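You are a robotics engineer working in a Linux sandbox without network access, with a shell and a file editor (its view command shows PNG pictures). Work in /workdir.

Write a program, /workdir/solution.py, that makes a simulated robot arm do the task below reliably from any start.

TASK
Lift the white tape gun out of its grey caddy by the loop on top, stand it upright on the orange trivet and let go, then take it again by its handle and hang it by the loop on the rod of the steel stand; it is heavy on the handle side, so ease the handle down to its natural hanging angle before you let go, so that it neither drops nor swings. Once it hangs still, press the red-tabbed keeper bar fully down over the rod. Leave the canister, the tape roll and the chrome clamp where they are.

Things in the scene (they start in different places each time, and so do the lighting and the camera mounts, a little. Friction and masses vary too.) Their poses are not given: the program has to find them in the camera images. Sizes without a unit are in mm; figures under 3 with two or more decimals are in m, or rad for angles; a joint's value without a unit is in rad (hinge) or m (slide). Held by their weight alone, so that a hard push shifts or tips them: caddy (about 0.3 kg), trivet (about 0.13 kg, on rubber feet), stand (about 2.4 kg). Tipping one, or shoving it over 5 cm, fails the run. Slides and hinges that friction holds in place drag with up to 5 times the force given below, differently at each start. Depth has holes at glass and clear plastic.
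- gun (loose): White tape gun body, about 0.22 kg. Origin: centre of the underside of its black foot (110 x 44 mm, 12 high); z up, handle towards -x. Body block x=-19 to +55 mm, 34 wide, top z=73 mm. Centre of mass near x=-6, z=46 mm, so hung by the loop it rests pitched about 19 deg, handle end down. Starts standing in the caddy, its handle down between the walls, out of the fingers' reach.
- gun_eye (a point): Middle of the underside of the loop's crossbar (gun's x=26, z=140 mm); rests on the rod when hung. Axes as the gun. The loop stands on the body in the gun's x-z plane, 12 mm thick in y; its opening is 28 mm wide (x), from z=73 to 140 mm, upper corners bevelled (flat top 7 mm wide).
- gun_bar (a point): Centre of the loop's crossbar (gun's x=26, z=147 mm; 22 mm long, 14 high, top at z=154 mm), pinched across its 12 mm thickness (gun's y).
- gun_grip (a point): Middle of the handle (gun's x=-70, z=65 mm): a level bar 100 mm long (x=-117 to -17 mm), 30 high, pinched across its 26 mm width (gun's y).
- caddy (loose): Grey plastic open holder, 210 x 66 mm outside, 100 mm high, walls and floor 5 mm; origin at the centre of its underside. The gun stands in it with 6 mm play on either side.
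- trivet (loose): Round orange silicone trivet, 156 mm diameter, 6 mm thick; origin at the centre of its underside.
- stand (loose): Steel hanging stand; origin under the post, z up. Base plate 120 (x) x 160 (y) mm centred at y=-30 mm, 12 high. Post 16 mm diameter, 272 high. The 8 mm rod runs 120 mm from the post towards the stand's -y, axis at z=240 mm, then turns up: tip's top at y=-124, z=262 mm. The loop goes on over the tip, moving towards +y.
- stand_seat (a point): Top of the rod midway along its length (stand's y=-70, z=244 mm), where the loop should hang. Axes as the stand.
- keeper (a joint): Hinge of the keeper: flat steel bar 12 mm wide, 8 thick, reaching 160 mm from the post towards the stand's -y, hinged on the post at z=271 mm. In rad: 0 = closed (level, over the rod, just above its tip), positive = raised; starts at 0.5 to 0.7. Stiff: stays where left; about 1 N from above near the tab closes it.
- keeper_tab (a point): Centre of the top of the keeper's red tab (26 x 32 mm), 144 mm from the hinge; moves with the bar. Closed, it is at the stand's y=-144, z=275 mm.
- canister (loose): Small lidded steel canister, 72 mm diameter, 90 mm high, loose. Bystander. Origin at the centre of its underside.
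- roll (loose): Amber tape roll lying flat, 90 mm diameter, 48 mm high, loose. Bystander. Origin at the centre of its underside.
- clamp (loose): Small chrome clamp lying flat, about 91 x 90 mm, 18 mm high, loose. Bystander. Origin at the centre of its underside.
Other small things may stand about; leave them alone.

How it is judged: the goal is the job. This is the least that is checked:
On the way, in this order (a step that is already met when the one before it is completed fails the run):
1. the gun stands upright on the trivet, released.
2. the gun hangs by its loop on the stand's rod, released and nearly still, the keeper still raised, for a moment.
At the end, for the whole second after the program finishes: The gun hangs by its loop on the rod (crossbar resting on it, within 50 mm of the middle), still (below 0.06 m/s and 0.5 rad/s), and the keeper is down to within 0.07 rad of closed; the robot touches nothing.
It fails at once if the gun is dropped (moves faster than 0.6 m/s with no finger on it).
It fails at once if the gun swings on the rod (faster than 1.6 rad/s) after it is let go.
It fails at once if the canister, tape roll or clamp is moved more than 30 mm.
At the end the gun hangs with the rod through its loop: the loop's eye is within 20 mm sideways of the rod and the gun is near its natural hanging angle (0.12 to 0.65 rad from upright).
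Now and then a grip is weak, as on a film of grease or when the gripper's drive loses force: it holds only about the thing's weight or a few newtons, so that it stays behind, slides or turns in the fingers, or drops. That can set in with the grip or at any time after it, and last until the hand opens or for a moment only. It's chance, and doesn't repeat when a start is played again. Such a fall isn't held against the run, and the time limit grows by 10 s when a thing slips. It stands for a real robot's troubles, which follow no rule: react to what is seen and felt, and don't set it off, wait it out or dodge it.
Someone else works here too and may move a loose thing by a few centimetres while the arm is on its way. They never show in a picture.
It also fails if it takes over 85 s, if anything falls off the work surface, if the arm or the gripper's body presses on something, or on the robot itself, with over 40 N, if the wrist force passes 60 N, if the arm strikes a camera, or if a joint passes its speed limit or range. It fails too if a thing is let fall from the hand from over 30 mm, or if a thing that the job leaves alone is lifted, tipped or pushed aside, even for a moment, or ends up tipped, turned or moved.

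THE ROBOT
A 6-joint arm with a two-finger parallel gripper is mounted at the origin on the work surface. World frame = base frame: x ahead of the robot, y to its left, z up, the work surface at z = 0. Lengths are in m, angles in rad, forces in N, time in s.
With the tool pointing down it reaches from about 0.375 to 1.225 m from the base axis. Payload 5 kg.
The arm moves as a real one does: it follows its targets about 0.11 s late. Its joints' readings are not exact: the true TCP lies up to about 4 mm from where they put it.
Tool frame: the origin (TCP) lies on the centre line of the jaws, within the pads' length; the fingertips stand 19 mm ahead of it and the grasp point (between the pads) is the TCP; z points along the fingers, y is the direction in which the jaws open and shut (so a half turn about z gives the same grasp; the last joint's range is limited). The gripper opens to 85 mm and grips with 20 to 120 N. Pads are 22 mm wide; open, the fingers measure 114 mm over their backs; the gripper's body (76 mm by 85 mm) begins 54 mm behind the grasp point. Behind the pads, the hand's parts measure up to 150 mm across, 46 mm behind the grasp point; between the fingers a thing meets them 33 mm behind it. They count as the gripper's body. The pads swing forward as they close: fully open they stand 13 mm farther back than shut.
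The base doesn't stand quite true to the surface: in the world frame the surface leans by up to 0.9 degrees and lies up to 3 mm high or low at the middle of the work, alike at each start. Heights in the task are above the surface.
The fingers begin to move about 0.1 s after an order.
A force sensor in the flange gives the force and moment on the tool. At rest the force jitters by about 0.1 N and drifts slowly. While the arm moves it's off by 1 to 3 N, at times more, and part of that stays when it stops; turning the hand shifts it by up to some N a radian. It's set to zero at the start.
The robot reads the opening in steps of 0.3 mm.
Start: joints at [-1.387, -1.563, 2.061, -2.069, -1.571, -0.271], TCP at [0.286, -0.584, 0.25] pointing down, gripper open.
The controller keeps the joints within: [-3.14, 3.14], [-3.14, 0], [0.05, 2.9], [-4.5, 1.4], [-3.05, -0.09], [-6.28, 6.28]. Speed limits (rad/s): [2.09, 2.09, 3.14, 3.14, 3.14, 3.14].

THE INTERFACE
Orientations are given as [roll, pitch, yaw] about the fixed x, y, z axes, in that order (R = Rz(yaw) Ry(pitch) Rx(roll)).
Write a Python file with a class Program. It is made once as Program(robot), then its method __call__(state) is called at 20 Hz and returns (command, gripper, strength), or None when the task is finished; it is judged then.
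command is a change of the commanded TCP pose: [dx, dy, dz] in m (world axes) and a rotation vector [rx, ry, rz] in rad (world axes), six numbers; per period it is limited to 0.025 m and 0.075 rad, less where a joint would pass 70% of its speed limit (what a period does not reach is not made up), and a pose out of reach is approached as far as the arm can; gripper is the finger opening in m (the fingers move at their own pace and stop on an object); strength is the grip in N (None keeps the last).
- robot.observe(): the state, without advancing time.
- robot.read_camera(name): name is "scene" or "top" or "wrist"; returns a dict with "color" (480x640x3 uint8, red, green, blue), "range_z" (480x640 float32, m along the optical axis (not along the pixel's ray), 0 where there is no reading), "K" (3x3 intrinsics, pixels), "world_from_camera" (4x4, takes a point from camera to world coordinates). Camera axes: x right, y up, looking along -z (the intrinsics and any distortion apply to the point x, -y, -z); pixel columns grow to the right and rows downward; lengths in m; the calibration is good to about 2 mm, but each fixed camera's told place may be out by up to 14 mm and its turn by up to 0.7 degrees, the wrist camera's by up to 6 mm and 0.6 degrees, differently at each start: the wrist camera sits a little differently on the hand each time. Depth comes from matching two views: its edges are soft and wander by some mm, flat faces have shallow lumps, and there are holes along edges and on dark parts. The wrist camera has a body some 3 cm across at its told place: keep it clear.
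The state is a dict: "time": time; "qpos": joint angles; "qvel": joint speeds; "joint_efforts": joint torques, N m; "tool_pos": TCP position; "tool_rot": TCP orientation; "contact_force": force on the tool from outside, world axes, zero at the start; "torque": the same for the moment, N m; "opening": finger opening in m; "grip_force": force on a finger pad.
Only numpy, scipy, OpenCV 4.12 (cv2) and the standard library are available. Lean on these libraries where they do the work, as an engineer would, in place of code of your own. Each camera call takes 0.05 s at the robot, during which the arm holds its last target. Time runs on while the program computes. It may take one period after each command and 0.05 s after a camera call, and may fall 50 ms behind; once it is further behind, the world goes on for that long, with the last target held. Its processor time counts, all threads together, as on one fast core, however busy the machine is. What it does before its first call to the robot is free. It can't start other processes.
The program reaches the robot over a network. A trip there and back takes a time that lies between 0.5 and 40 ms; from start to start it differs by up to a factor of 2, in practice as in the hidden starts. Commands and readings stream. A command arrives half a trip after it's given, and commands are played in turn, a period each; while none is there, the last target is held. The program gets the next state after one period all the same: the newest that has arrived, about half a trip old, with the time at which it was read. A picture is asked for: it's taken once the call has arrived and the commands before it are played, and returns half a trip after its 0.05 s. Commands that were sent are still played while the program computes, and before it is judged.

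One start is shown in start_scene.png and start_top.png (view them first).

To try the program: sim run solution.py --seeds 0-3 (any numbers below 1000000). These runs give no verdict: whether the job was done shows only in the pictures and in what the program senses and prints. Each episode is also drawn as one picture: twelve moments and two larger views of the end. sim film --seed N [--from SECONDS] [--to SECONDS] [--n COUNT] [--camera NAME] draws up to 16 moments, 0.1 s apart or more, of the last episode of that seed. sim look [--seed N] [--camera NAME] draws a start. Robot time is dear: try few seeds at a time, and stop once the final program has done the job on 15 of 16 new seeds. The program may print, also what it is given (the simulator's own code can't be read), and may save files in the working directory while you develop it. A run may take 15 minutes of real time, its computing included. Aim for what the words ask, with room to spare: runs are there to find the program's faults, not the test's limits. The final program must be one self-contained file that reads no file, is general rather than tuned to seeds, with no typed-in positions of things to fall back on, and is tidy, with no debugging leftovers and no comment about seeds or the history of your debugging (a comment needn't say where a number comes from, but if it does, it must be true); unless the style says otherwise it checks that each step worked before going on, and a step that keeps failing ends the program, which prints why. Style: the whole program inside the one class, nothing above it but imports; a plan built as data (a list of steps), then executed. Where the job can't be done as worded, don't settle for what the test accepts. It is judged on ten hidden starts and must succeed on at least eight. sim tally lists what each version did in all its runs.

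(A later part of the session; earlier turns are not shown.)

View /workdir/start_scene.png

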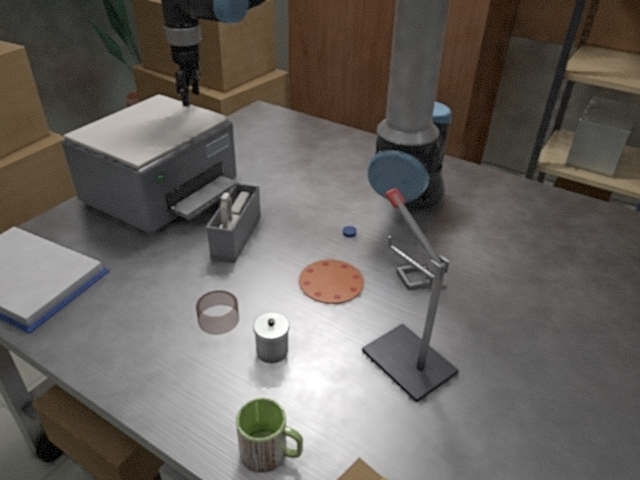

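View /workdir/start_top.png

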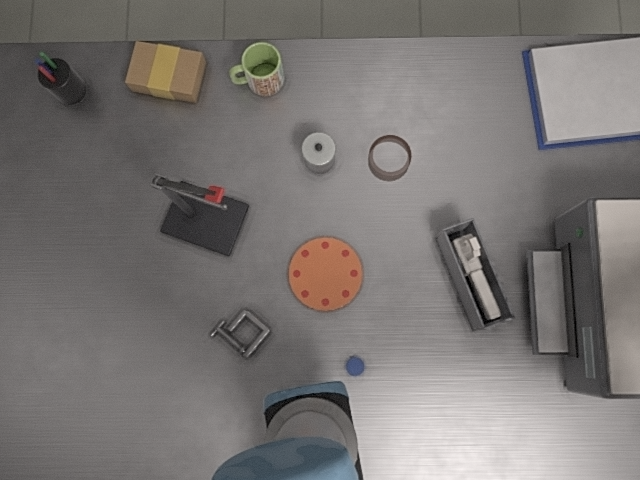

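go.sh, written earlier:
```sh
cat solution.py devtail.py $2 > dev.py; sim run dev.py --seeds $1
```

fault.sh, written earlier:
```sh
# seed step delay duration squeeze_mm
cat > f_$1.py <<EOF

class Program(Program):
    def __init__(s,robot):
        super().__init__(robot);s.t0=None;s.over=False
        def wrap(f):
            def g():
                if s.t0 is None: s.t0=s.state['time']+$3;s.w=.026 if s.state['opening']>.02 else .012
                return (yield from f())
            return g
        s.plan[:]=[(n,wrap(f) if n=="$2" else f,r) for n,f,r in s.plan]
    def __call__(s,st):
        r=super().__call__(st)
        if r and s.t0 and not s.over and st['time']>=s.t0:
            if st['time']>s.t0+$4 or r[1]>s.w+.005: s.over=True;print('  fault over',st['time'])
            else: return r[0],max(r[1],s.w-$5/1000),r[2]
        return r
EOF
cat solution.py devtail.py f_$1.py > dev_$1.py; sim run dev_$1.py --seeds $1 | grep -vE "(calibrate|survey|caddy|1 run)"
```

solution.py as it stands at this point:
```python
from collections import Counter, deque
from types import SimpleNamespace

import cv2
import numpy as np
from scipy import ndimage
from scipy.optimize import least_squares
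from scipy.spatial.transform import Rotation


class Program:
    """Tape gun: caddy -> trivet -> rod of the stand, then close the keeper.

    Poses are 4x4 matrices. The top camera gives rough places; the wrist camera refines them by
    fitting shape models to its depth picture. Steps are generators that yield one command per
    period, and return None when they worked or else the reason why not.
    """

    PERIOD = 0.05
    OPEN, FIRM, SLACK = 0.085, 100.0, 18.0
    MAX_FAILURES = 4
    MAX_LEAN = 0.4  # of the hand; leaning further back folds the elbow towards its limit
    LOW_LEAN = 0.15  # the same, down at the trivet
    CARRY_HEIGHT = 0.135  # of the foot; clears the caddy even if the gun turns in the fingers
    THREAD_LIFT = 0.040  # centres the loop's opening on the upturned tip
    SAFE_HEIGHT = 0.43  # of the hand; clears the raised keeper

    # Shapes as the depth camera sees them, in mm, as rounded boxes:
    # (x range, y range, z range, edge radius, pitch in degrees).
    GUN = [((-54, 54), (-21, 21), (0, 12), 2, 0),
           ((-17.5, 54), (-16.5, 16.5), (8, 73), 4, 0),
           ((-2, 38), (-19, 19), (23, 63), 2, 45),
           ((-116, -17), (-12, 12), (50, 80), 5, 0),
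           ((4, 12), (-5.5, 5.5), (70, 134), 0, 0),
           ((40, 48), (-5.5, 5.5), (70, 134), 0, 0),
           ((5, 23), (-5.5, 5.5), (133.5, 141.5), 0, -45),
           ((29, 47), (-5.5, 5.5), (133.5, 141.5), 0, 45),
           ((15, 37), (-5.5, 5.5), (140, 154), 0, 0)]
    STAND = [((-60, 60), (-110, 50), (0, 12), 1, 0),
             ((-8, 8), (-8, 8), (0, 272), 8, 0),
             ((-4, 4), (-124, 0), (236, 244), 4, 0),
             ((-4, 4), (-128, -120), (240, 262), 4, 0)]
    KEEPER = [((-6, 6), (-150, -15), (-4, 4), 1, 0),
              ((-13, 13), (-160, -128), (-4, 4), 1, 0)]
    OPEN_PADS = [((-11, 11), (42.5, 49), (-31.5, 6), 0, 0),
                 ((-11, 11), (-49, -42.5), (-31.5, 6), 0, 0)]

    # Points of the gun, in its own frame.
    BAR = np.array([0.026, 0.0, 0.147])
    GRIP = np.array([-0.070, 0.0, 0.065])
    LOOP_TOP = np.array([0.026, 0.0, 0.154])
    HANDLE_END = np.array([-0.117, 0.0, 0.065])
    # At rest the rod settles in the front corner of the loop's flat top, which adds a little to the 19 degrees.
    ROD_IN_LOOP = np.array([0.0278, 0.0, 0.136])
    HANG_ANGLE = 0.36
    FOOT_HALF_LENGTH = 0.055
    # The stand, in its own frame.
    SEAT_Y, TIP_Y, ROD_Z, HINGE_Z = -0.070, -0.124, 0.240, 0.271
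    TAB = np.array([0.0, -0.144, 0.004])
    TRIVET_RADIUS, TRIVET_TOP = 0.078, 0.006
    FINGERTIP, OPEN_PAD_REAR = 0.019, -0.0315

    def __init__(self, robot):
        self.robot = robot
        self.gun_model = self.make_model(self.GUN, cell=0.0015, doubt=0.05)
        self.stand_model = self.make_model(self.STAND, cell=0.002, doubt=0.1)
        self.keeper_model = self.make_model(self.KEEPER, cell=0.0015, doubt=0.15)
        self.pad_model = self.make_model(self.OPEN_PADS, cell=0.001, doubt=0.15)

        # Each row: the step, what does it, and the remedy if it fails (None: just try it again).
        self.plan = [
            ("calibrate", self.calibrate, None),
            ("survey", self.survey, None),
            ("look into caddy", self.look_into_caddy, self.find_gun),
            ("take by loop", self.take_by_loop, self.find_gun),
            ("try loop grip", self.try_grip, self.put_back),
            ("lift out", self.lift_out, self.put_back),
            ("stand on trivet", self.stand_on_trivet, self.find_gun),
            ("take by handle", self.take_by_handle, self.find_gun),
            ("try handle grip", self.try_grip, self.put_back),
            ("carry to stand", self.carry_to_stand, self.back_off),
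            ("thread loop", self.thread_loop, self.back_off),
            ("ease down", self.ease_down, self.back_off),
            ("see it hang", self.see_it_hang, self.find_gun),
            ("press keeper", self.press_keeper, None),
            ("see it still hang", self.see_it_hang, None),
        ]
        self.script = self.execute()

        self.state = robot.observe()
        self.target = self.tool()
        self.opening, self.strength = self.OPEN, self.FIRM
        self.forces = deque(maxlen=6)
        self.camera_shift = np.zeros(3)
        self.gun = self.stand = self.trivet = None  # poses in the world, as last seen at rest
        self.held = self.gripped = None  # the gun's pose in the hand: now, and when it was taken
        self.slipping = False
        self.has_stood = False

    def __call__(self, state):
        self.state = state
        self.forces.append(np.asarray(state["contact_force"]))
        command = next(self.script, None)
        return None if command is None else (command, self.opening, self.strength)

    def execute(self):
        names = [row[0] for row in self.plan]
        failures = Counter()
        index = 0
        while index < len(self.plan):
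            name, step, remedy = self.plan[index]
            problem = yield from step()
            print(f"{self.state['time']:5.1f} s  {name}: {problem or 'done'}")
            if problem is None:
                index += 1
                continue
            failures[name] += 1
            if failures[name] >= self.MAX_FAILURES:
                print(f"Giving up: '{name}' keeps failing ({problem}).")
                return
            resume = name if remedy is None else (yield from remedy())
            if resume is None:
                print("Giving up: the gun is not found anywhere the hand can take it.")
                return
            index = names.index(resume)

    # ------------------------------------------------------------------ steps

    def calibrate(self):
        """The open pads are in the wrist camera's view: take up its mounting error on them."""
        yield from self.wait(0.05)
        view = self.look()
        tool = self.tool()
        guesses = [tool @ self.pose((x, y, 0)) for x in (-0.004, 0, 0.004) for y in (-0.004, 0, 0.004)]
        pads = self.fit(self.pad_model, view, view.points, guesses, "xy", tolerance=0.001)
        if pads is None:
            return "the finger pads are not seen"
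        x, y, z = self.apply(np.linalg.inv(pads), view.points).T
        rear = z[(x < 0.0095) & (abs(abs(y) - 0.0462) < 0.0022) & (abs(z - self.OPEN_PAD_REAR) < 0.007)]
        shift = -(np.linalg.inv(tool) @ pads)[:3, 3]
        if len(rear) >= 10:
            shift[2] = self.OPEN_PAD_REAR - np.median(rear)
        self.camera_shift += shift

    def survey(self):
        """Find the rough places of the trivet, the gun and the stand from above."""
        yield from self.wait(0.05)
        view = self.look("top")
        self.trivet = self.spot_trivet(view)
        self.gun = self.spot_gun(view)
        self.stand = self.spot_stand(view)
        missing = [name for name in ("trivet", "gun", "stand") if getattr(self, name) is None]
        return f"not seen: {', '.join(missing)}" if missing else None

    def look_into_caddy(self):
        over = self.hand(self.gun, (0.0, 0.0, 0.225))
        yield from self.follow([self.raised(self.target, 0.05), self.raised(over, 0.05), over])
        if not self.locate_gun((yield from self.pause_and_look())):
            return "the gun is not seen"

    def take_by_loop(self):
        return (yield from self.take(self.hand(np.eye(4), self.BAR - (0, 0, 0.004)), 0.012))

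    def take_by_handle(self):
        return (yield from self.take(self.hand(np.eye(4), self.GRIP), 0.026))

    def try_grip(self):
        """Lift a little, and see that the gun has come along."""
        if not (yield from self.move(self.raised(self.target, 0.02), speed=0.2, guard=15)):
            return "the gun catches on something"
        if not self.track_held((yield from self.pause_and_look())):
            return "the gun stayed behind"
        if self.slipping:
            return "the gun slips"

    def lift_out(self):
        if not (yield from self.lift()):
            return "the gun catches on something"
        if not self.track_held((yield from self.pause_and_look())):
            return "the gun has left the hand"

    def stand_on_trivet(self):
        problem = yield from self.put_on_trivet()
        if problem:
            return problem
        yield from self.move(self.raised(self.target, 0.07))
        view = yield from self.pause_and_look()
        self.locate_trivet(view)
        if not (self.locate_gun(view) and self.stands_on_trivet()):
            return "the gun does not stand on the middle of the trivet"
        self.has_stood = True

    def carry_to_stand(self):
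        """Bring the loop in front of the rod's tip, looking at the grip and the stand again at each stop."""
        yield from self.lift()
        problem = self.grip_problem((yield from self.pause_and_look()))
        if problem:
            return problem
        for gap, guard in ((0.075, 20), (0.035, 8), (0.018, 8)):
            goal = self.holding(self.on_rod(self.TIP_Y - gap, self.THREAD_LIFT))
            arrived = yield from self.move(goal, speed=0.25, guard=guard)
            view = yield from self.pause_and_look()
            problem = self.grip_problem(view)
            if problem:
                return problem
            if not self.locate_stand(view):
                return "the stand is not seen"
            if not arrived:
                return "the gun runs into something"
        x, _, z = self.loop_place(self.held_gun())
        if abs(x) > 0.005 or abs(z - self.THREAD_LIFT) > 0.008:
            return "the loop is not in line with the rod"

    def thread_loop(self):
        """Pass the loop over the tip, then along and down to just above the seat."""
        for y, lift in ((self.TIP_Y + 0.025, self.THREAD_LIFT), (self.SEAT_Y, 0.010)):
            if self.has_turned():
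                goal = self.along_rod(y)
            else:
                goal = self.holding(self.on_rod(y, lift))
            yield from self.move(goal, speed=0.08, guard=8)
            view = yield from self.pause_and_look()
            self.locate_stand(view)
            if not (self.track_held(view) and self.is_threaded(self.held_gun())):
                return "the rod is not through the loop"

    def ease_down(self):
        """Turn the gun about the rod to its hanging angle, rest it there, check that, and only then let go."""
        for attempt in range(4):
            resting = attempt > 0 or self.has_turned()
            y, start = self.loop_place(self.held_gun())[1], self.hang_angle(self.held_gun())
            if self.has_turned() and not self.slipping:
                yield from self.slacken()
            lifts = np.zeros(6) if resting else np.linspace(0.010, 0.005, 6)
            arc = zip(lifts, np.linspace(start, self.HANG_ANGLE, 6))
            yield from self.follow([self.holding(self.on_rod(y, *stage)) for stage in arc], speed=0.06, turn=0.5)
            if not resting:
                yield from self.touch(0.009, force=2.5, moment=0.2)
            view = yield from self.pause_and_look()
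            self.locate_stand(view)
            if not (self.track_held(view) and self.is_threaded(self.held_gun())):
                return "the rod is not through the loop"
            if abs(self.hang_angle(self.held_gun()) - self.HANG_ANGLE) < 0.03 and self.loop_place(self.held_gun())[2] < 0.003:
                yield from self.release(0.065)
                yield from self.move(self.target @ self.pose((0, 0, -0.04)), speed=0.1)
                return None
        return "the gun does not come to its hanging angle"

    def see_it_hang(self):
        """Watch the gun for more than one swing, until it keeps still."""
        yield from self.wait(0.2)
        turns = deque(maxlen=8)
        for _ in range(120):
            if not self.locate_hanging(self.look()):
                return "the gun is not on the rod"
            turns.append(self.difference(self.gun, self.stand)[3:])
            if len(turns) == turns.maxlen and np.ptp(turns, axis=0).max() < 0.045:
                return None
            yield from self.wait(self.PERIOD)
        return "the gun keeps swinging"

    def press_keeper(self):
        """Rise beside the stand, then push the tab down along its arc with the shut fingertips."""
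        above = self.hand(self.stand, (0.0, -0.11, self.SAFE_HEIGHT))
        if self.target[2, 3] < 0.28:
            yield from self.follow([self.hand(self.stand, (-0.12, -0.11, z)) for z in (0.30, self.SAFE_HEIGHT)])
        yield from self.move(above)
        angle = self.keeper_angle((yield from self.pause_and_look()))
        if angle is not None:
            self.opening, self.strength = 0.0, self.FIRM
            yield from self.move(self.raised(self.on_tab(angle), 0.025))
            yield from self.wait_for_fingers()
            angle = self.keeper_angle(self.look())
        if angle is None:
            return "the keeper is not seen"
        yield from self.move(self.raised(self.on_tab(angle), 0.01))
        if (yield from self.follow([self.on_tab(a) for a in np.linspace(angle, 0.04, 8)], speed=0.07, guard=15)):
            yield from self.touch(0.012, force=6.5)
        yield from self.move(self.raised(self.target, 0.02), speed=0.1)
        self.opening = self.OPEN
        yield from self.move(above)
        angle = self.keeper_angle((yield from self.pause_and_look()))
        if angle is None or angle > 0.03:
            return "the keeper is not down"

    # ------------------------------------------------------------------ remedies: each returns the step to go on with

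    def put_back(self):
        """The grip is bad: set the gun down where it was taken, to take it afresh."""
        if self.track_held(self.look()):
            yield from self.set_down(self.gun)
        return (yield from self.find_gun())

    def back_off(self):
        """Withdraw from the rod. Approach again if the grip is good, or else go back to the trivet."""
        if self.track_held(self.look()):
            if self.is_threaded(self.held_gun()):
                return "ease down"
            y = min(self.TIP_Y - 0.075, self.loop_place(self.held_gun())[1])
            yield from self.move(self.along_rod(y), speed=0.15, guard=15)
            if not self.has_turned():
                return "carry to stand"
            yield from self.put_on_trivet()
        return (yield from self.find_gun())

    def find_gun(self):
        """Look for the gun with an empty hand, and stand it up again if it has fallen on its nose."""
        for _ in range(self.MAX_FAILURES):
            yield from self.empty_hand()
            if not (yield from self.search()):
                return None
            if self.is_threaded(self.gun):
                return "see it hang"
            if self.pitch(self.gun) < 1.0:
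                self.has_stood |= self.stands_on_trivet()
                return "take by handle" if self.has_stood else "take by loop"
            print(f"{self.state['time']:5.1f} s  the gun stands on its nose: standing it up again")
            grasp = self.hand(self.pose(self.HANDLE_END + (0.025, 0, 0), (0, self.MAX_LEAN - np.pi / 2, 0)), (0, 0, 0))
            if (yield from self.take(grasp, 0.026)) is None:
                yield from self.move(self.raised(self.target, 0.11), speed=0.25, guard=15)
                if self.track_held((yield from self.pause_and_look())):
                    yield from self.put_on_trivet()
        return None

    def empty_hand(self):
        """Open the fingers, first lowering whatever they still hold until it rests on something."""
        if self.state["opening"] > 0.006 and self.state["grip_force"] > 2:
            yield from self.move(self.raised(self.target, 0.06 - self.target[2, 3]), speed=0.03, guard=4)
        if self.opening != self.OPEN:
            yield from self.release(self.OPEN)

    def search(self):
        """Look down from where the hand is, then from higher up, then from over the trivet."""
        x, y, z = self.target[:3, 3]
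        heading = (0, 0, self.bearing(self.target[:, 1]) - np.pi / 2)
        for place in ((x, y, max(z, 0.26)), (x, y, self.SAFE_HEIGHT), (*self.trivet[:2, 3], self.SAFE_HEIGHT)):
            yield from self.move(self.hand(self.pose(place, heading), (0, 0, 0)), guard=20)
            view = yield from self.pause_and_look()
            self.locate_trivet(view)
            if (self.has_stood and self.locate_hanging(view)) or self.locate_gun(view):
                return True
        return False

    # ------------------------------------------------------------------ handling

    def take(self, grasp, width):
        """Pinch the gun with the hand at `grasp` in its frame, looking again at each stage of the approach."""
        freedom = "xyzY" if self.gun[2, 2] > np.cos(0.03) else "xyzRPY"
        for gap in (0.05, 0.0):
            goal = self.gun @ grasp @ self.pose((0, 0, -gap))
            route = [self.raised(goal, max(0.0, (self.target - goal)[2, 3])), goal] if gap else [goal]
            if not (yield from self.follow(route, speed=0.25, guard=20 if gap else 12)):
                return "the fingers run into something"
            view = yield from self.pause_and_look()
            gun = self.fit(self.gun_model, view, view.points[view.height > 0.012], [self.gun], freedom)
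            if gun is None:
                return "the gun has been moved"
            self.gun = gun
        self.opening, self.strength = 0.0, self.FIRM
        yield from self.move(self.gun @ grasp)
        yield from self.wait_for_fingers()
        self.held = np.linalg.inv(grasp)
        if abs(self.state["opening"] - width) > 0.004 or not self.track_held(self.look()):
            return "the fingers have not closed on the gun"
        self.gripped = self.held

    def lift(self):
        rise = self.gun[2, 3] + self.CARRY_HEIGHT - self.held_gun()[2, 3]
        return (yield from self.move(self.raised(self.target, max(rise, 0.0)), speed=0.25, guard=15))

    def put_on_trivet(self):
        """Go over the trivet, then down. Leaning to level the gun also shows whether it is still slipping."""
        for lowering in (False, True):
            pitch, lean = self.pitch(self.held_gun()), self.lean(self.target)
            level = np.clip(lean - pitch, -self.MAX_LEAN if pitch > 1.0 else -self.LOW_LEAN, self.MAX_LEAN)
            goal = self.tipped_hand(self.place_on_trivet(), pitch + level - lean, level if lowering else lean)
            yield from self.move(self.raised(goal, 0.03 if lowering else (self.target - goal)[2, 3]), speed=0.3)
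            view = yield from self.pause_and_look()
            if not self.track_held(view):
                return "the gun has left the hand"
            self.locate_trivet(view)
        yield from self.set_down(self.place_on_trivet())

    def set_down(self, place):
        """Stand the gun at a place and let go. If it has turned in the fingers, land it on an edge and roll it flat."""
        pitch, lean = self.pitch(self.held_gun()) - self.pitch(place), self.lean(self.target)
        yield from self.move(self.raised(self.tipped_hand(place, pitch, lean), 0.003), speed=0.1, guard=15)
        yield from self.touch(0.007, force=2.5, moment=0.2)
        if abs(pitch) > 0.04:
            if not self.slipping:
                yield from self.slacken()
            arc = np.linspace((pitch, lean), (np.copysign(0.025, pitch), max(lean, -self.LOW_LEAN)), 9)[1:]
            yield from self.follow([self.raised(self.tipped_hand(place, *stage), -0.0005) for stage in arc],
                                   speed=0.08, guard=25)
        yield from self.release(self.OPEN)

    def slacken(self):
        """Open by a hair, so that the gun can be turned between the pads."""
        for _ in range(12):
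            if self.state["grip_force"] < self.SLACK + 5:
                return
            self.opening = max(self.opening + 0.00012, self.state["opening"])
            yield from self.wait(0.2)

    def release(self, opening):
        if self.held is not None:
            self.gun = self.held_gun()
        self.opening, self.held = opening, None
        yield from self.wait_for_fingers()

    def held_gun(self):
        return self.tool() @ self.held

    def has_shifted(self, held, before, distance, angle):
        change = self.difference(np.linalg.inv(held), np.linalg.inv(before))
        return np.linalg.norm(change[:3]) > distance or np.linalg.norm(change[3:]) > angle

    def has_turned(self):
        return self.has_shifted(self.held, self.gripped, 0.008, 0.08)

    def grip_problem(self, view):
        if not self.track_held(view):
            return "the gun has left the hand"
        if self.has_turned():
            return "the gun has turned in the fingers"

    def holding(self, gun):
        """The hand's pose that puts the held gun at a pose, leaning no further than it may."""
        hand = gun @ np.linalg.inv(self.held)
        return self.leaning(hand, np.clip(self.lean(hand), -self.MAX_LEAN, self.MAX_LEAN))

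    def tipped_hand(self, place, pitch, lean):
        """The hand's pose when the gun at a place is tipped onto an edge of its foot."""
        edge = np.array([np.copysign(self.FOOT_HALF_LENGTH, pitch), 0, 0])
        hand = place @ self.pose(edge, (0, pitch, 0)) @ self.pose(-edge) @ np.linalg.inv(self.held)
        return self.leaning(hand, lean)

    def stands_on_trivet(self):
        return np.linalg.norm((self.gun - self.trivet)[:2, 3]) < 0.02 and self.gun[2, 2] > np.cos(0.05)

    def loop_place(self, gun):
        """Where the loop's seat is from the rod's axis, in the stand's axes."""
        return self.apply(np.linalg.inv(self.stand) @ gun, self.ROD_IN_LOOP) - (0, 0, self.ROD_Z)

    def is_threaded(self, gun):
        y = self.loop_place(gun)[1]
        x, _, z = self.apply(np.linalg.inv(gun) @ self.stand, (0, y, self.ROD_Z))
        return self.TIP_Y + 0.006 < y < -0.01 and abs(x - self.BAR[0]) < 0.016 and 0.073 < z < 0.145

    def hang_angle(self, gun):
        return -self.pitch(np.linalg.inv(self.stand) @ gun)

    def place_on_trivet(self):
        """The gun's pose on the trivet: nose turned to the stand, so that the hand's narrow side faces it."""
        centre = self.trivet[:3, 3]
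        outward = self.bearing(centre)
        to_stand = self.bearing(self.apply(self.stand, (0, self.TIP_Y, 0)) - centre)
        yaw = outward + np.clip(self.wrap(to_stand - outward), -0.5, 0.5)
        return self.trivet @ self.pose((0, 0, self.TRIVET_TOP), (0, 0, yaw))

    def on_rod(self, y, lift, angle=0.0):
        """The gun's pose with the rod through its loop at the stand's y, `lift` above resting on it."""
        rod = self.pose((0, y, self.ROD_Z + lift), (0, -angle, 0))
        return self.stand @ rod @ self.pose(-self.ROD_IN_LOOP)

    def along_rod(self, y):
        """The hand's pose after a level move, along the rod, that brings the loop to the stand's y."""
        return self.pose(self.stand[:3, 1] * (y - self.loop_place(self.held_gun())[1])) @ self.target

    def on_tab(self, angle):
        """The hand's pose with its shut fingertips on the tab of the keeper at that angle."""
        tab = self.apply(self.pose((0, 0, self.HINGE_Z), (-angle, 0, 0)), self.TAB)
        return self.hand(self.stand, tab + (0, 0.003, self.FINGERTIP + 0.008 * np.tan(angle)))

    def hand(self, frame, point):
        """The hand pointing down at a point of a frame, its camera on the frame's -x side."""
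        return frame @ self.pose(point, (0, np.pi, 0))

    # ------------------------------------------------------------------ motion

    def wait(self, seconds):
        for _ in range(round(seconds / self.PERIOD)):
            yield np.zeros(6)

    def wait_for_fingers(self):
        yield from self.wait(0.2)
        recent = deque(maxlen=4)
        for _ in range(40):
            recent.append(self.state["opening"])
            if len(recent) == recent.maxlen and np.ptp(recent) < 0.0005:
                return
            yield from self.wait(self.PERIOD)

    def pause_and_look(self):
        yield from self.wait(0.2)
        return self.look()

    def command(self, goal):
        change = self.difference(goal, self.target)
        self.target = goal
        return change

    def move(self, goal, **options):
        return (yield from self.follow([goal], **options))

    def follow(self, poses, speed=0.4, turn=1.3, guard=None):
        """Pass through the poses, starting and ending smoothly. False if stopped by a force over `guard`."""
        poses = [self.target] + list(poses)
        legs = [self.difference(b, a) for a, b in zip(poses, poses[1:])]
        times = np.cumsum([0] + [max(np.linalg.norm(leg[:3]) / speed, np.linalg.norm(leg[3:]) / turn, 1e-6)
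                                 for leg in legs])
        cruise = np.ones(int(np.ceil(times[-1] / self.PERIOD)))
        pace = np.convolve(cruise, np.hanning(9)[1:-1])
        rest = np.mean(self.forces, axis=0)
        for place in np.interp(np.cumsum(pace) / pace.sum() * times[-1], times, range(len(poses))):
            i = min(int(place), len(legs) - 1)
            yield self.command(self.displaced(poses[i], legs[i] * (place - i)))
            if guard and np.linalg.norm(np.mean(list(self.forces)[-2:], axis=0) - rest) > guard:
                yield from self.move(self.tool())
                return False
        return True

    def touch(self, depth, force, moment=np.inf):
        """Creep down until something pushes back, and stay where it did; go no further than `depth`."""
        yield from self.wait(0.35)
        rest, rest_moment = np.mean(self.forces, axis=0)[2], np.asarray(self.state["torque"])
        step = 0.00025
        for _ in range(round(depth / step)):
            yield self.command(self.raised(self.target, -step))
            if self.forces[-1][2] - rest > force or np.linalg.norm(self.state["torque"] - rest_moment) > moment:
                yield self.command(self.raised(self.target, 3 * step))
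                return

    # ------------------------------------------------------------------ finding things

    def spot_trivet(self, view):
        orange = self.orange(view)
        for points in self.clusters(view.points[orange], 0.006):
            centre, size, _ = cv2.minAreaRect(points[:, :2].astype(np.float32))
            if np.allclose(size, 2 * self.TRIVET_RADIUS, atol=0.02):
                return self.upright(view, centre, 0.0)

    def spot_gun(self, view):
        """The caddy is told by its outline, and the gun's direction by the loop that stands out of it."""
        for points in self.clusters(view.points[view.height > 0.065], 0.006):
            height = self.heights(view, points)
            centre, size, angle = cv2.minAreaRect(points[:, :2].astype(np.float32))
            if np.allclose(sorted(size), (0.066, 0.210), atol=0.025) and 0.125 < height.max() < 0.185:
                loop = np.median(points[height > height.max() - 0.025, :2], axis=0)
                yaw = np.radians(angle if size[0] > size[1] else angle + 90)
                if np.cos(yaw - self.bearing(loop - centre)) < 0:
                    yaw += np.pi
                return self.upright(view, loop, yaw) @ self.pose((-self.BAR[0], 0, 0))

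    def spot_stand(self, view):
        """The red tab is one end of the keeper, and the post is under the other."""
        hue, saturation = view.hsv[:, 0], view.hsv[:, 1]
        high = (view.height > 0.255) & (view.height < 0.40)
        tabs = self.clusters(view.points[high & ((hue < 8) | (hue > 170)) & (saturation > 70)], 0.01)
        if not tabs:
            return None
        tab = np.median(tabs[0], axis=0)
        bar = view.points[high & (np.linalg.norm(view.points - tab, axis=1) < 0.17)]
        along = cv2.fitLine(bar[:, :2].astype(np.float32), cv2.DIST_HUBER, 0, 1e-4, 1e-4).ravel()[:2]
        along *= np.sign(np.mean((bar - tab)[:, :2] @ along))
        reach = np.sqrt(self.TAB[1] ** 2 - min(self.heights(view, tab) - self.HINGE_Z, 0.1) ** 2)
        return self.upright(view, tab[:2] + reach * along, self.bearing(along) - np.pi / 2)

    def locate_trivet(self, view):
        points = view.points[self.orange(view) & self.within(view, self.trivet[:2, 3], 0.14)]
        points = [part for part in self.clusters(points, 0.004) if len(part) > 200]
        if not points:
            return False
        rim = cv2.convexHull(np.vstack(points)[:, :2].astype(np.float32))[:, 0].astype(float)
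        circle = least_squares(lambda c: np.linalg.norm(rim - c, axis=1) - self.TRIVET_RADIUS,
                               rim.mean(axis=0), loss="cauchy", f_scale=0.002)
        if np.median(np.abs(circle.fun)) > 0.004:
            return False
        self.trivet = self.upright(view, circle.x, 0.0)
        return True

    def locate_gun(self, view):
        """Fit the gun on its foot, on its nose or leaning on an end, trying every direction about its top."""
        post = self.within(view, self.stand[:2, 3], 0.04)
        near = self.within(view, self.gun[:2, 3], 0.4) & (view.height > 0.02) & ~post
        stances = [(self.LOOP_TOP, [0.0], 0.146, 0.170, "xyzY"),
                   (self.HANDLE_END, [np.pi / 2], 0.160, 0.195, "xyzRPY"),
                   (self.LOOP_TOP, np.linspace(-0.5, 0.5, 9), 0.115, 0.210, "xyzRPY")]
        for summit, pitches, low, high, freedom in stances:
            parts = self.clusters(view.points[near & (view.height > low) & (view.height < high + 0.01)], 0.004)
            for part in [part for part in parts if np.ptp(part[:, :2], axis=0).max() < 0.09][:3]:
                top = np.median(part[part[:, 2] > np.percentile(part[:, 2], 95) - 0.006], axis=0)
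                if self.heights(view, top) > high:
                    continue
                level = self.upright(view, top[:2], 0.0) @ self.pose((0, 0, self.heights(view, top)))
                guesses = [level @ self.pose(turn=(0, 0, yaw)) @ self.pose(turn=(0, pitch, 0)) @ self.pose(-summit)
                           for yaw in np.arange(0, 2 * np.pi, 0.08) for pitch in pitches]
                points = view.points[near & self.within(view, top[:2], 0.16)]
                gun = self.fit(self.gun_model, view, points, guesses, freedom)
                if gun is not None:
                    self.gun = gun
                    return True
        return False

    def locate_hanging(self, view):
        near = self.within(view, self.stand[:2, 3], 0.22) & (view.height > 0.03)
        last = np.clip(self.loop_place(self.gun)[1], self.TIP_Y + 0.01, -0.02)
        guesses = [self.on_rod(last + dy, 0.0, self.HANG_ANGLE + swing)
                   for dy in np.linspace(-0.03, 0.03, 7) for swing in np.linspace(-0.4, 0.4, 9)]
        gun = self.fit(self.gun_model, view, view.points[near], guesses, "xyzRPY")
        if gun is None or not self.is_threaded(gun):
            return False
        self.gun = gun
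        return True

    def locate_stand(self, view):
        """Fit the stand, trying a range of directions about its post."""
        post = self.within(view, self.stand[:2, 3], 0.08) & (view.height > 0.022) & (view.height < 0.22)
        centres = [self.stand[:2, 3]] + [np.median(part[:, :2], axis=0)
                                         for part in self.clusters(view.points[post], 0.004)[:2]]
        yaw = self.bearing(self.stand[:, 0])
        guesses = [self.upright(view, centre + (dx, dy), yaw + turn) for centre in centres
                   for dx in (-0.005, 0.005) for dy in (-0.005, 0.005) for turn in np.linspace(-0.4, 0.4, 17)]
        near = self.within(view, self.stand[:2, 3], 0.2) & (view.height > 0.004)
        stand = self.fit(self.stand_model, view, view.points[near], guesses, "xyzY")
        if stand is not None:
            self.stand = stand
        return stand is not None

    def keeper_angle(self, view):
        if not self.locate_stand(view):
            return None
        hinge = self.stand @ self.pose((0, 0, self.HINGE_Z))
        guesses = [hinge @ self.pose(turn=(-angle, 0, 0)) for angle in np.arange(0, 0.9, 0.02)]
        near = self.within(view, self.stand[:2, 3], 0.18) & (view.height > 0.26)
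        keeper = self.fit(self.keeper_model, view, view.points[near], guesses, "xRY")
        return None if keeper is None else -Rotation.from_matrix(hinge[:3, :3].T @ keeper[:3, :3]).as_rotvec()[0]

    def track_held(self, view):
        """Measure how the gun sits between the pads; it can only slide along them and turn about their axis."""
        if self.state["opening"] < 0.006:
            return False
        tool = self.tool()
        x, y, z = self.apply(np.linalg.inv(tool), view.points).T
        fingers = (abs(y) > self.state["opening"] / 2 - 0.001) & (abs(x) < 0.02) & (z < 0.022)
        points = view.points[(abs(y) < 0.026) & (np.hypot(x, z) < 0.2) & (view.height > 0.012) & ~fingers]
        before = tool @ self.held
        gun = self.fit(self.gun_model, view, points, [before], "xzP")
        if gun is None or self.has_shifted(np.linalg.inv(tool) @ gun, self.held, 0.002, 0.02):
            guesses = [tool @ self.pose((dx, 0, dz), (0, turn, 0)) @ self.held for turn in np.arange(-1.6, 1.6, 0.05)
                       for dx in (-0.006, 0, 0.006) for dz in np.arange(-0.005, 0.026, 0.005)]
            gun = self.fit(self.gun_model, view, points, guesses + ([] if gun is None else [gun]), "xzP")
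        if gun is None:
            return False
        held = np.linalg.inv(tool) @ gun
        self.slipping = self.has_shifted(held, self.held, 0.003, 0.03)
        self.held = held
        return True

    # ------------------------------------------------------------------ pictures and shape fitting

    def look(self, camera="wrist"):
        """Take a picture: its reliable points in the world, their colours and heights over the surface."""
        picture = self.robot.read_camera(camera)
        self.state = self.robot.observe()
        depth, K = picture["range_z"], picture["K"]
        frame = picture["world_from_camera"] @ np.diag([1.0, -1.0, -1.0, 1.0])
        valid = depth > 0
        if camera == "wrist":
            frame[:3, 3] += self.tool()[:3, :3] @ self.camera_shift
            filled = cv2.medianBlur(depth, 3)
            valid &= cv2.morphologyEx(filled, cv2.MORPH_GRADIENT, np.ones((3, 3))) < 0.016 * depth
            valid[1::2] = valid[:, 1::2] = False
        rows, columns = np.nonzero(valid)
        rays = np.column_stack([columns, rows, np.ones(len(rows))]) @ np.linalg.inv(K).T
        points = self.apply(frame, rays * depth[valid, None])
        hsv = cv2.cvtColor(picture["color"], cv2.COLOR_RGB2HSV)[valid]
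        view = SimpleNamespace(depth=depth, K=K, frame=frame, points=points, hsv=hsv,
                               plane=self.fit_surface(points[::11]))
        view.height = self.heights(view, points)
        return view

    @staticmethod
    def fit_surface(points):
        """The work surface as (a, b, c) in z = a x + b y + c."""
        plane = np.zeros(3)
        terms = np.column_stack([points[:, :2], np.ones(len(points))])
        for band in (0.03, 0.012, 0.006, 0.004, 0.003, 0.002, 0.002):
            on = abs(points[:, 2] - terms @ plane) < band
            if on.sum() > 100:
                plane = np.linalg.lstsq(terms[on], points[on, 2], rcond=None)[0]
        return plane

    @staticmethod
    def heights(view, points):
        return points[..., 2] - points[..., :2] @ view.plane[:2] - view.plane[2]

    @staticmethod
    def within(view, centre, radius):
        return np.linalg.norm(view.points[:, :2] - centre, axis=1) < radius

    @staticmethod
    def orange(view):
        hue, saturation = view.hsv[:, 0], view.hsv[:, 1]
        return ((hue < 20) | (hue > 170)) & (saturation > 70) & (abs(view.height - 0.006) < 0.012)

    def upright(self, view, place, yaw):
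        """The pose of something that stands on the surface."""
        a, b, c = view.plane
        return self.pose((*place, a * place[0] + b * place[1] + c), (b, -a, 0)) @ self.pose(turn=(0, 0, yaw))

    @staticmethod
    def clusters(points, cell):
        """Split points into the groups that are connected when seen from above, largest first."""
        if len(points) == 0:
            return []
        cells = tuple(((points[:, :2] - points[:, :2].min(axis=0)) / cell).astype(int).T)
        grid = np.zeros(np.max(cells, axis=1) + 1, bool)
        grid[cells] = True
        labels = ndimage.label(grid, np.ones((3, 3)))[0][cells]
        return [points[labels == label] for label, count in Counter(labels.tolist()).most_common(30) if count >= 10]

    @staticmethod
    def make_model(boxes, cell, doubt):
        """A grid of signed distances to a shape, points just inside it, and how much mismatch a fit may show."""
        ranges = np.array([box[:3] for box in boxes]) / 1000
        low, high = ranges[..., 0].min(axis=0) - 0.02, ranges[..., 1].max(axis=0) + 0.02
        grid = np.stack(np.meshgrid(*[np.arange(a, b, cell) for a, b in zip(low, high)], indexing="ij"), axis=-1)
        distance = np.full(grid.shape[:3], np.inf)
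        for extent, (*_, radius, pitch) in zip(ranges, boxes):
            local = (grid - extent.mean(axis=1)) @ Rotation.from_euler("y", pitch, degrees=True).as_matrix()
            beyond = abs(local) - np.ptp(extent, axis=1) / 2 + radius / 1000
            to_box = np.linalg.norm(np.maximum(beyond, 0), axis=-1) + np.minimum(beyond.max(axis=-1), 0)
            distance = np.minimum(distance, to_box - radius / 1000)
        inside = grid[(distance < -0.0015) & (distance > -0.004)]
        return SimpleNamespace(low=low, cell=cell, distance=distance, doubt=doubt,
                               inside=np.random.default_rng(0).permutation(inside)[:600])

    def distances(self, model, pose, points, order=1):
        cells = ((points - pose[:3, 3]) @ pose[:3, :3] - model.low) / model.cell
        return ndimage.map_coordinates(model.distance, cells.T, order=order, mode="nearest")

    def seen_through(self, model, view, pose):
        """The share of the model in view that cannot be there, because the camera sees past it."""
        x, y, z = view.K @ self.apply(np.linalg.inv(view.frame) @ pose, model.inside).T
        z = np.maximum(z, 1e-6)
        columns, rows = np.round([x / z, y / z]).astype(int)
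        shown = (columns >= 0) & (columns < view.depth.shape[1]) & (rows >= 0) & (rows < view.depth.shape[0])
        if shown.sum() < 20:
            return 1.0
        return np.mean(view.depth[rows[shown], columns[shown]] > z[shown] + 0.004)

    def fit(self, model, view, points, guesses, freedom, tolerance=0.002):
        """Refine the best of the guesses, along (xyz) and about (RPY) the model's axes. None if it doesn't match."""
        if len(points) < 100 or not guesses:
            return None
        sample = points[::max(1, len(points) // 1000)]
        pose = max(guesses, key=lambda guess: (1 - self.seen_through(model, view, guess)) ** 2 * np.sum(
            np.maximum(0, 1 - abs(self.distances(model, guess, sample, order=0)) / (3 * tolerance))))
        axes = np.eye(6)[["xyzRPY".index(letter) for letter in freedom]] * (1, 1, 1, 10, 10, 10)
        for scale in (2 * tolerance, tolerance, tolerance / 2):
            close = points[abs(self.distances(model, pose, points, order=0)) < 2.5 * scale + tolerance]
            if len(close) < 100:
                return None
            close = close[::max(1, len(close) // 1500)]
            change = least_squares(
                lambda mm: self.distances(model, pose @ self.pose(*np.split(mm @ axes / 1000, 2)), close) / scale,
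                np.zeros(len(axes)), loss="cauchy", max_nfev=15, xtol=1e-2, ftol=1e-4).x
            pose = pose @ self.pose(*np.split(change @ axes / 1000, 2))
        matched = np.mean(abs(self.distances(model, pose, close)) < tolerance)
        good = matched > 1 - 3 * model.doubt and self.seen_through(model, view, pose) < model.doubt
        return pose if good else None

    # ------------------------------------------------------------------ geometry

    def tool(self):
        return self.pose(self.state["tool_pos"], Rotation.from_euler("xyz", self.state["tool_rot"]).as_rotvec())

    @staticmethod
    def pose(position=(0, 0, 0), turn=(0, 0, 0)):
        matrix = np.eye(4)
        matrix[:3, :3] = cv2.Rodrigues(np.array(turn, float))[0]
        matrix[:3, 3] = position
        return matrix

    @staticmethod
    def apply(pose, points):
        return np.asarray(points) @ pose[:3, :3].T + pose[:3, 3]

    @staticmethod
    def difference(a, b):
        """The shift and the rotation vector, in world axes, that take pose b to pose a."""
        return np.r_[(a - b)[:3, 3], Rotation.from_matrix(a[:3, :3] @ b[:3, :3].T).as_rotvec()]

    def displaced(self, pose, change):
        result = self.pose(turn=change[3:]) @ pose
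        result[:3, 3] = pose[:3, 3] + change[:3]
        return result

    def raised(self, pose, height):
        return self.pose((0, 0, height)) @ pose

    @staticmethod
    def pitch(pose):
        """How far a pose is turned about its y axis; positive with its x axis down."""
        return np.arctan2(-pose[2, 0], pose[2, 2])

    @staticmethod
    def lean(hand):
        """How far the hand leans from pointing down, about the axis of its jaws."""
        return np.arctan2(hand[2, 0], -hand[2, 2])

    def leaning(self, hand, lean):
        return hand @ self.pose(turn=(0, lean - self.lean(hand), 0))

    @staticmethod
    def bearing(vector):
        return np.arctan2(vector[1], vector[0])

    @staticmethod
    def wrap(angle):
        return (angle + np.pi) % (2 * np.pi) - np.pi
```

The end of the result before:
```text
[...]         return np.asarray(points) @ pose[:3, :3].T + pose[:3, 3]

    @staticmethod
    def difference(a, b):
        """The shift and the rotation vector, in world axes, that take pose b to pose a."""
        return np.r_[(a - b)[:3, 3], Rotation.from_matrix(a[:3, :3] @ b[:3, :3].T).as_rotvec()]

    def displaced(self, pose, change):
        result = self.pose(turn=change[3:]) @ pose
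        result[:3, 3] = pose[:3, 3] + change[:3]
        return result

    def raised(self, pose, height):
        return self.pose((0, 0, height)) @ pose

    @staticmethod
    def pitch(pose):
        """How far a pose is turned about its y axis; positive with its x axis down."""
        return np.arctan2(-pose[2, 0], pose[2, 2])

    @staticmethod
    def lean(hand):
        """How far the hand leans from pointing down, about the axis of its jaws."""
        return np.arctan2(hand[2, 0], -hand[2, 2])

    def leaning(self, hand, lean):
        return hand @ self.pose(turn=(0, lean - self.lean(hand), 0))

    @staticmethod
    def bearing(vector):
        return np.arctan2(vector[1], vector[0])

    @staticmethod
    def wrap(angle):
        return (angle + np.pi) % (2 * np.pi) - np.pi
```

```bash
cd /workdir; python3 - <<'E'
s=open('solution.py').read()
def rep(a,b):
    global s
    assert a in s,a; s=s.replace(a,b)
rep('''            if abs(self.hang_angle(self.held_gun()) - self.HANG_ANGLE) < 0.03 and self.loop_place(self.held_gun())[2] < 0.003:
''','''            gun = self.held_gun()
            if abs(self.hang_angle(gun) - self.HANG_ANGLE) < 0.03 and self.loop_place(gun)[2] < 0.003:
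''')
rep('''        if not (yield from self.lift()):
            return "the gun catches on something"
        if not self.track_held((yield from self.pause_and_look())):
            return "the gun has left the hand"
''','''        """Lift the foot clear of the caddy, and a little more if the gun sags on the way."""
        for _ in range(2):
            if not (yield from self.lift()):
                return "the gun catches on something"
            if not self.track_held((yield from self.pause_and_look())):
                return "the gun has left the hand"
            if not self.slipping:
                break
''')
rep('''        rise = self.gun[2, 3] + self.CARRY_HEIGHT - self.held_gun()[2, 3]
''','''        edges = self.apply(self.held_gun(), [(side * self.FOOT_HALF_LENGTH, 0, 0) for side in (-1, 1)])
        rise = self.gun[2, 3] + self.CARRY_HEIGHT - edges[:, 2].min()
''')
rep('''        yield from self.wait(0.2)
        return self.look()
''','''        """Come to rest and take a picture. What the controller left out of a move is struck off the target."""
        yield from self.wait(0.2)
        if self.differ(self.tool(), self.target, 0.002, 0.01):
            yield from self.wait(0.3)
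            self.target = self.tool()
        return self.look()
''')
rep('''        change = self.difference(np.linalg.inv(held), np.linalg.inv(before))
        return np.linalg.norm(change[:3]) > distance or np.linalg.norm(change[3:]) > angle
''','''        return self.differ(np.linalg.inv(held), np.linalg.inv(before), distance, angle)
''')
rep('''    def displaced(''','''    def differ(self, a, b, distance, angle):
        change = self.difference(a, b)
        return np.linalg.norm(change[:3]) > distance or np.linalg.norm(change[3:]) > angle

    def displaced(''')
rep("turn=1.3","turn=1.15")
rep('''        self.locate_trivet(view)
        if not (self.locate_gun(view) and self.stands_on_trivet()):''','''        if not (self.locate_trivet(view) and self.locate_gun(view) and self.stands_on_trivet()):''')
rep('"Giving up: the gun is not found anywhere the hand can take it."','"Giving up: the gun is not found on its foot, on its nose or on the rod, or cannot be stood up."')
open('solution.py','w').write(s)
E
cat > exp2.py <<'E'

class Program(Program):
    n=0
    def take_by_handle(s):
        if s.n==0: s.gun=s.pose((.02,.018,0))@s.gun;s.stand=s.pose((.03,-.025,0))@s.stand@s.pose(turn=(0,0,.1))
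        s.n+=1
        return (yield from super().take_by_handle())
E
sh go.sh 11 exp2.py; grep -E "trivet|NOFIT|keeper" data/run_310031.txt; tail -8 data/run_310031.txt | sed 's/.*eye//'; sh fault.sh 12 "lift out" 0.75 99 0.02;  sh fault.sh 13 "thread loop" 0.8 99 0.03
```

```text
seed 11: ran (40.45 s, 1.21 s of it while the program computed)
  peaks (forces smoothed over 0.04 s; joint_speed as a share of its limit): {'wrist_N': 12.32, 'joint_speed': 0.63}
  printed:
      0.1 s  calibrate: done
      0.2 s  survey: done
      3.2 s  look into caddy: done
      5.8 s  take by loop: done
      6.5 s  try loop grip: done
      7.6 s  lift out: done
     13.4 s  stand on trivet: done
     16.3 s  take by handle: done
     17.1 s  try handle grip: done
     21.1 s  carry to stand: done
     23.5 s  thread loop: done
     28.1 s  ease down: done
     29.4 s  see it hang: done
     37.7 s  press keeper: done
     39.0 s  see it still hang: done
    /workdir/data/run_310031.pkl max q3 2.53
seed 11 drawn, picture: /workdir/pics/film_48_11.png
1 run
 9.19 #8 trivet True [533.4  11.2  -0.8]
10.17 #9 trivet True [534.3   9.7  -0.8]
13.39 #10 trivet True [533.7  10.2  -0.8]
31.32 #30 keeper m0.97 t0.00 n1573 [628.1 297.7 269.5] [-0.664  0.004 -0.252]
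32.25 #31 keeper m0.97 t0.00 n1776 [627.1 296.6 269.4] [-0.671  0.007 -0.249]
37.73 #32 keeper m0.97 t0.01 n1227 [627.6 296.3 269.5] [ 0.002 -0.    -0.247]
 [ -1.2 -71.1 239.9] [ 0.012 -0.364  0.003]
 [ -1.6 -72.  239.9] [ 0.02  -0.365 -0.003]
 [ -1.1 -70.9 240. ] [ 0.006 -0.364 -0.007]
 [ -1.5 -70.9 239.9] [ 0.006 -0.365 -0.002]
 [ -1.6 -70.3 239.9] [ 0.001 -0.365 -0.002]
 [ -1.3 -70.3 239.9] [ 0.001 -0.365  0.003]
 [ -1.3 -70.5 240. ] [ 0.003 -0.365 -0.002]
 [ -1.6 -70.5 239.9] [ 0.004 -0.364  0.001]seed 12: ran (46.83 s, 1.94 s of it while the program computed)
  peaks (forces smoothed over 0.04 s; joint_speed as a share of its limit): {'wrist_N': 9.2, 'joint_speed': 0.66}
  printed:
      5.7 s  take by loop: done
      6.3 s  try loop grip: done
      8.2 s  lift out: the gun has left the hand
      fault over 8.1333
     12.9 s  take by loop: done
     13.6 s  try loop grip: done
     14.7 s  lift out: done
     20.4 s  stand on trivet: done
     23.4 s  take by handle: done
     24.2 s  try handle grip: done
     27.9 s  carry to stand: done
     30.3 s  thread loop: done
     34.8 s  ease down: done
     35.9 s  see it hang: done
     44.1 s  press keeper: done
     45.4 s  see it still hang: done
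    /workdir/data/run_322861.pkl max q3 2.53
seed 12 drawn, picture: /workdir/pics/film_49_12.png
seed 13: ran (49.33 s, 2.06 s of it while the program computed)
  peaks (forces smoothed over 0.04 s; joint_speed as a share of its limit): {'wrist_N': 9.68, 'joint_speed': 0.66}; upsets: ['trivet was moved 32 mm at 9.1 s']
  printed:
      5.6 s  take by loop: done
      6.2 s  try loop grip: done
      7.3 s  lift out: done
     13.5 s  stand on trivet: done
     16.5 s  take by handle: done
     17.2 s  try handle grip: the gun slips
     25.4 s  take by handle: done
     26.1 s  try handle grip: done
     30.1 s  carry to stand: done
     32.6 s  thread loop: done
      fault over 34.675
     36.4 s  ease down: done
     37.8 s  see it hang: done
     46.5 s  press keeper: done
     47.9 s  see it still hang: done
    /workdir/data/run_341604.pkl max q3 2.56
seed 13 drawn, picture: /workdir/pics/film_50_13.png
```

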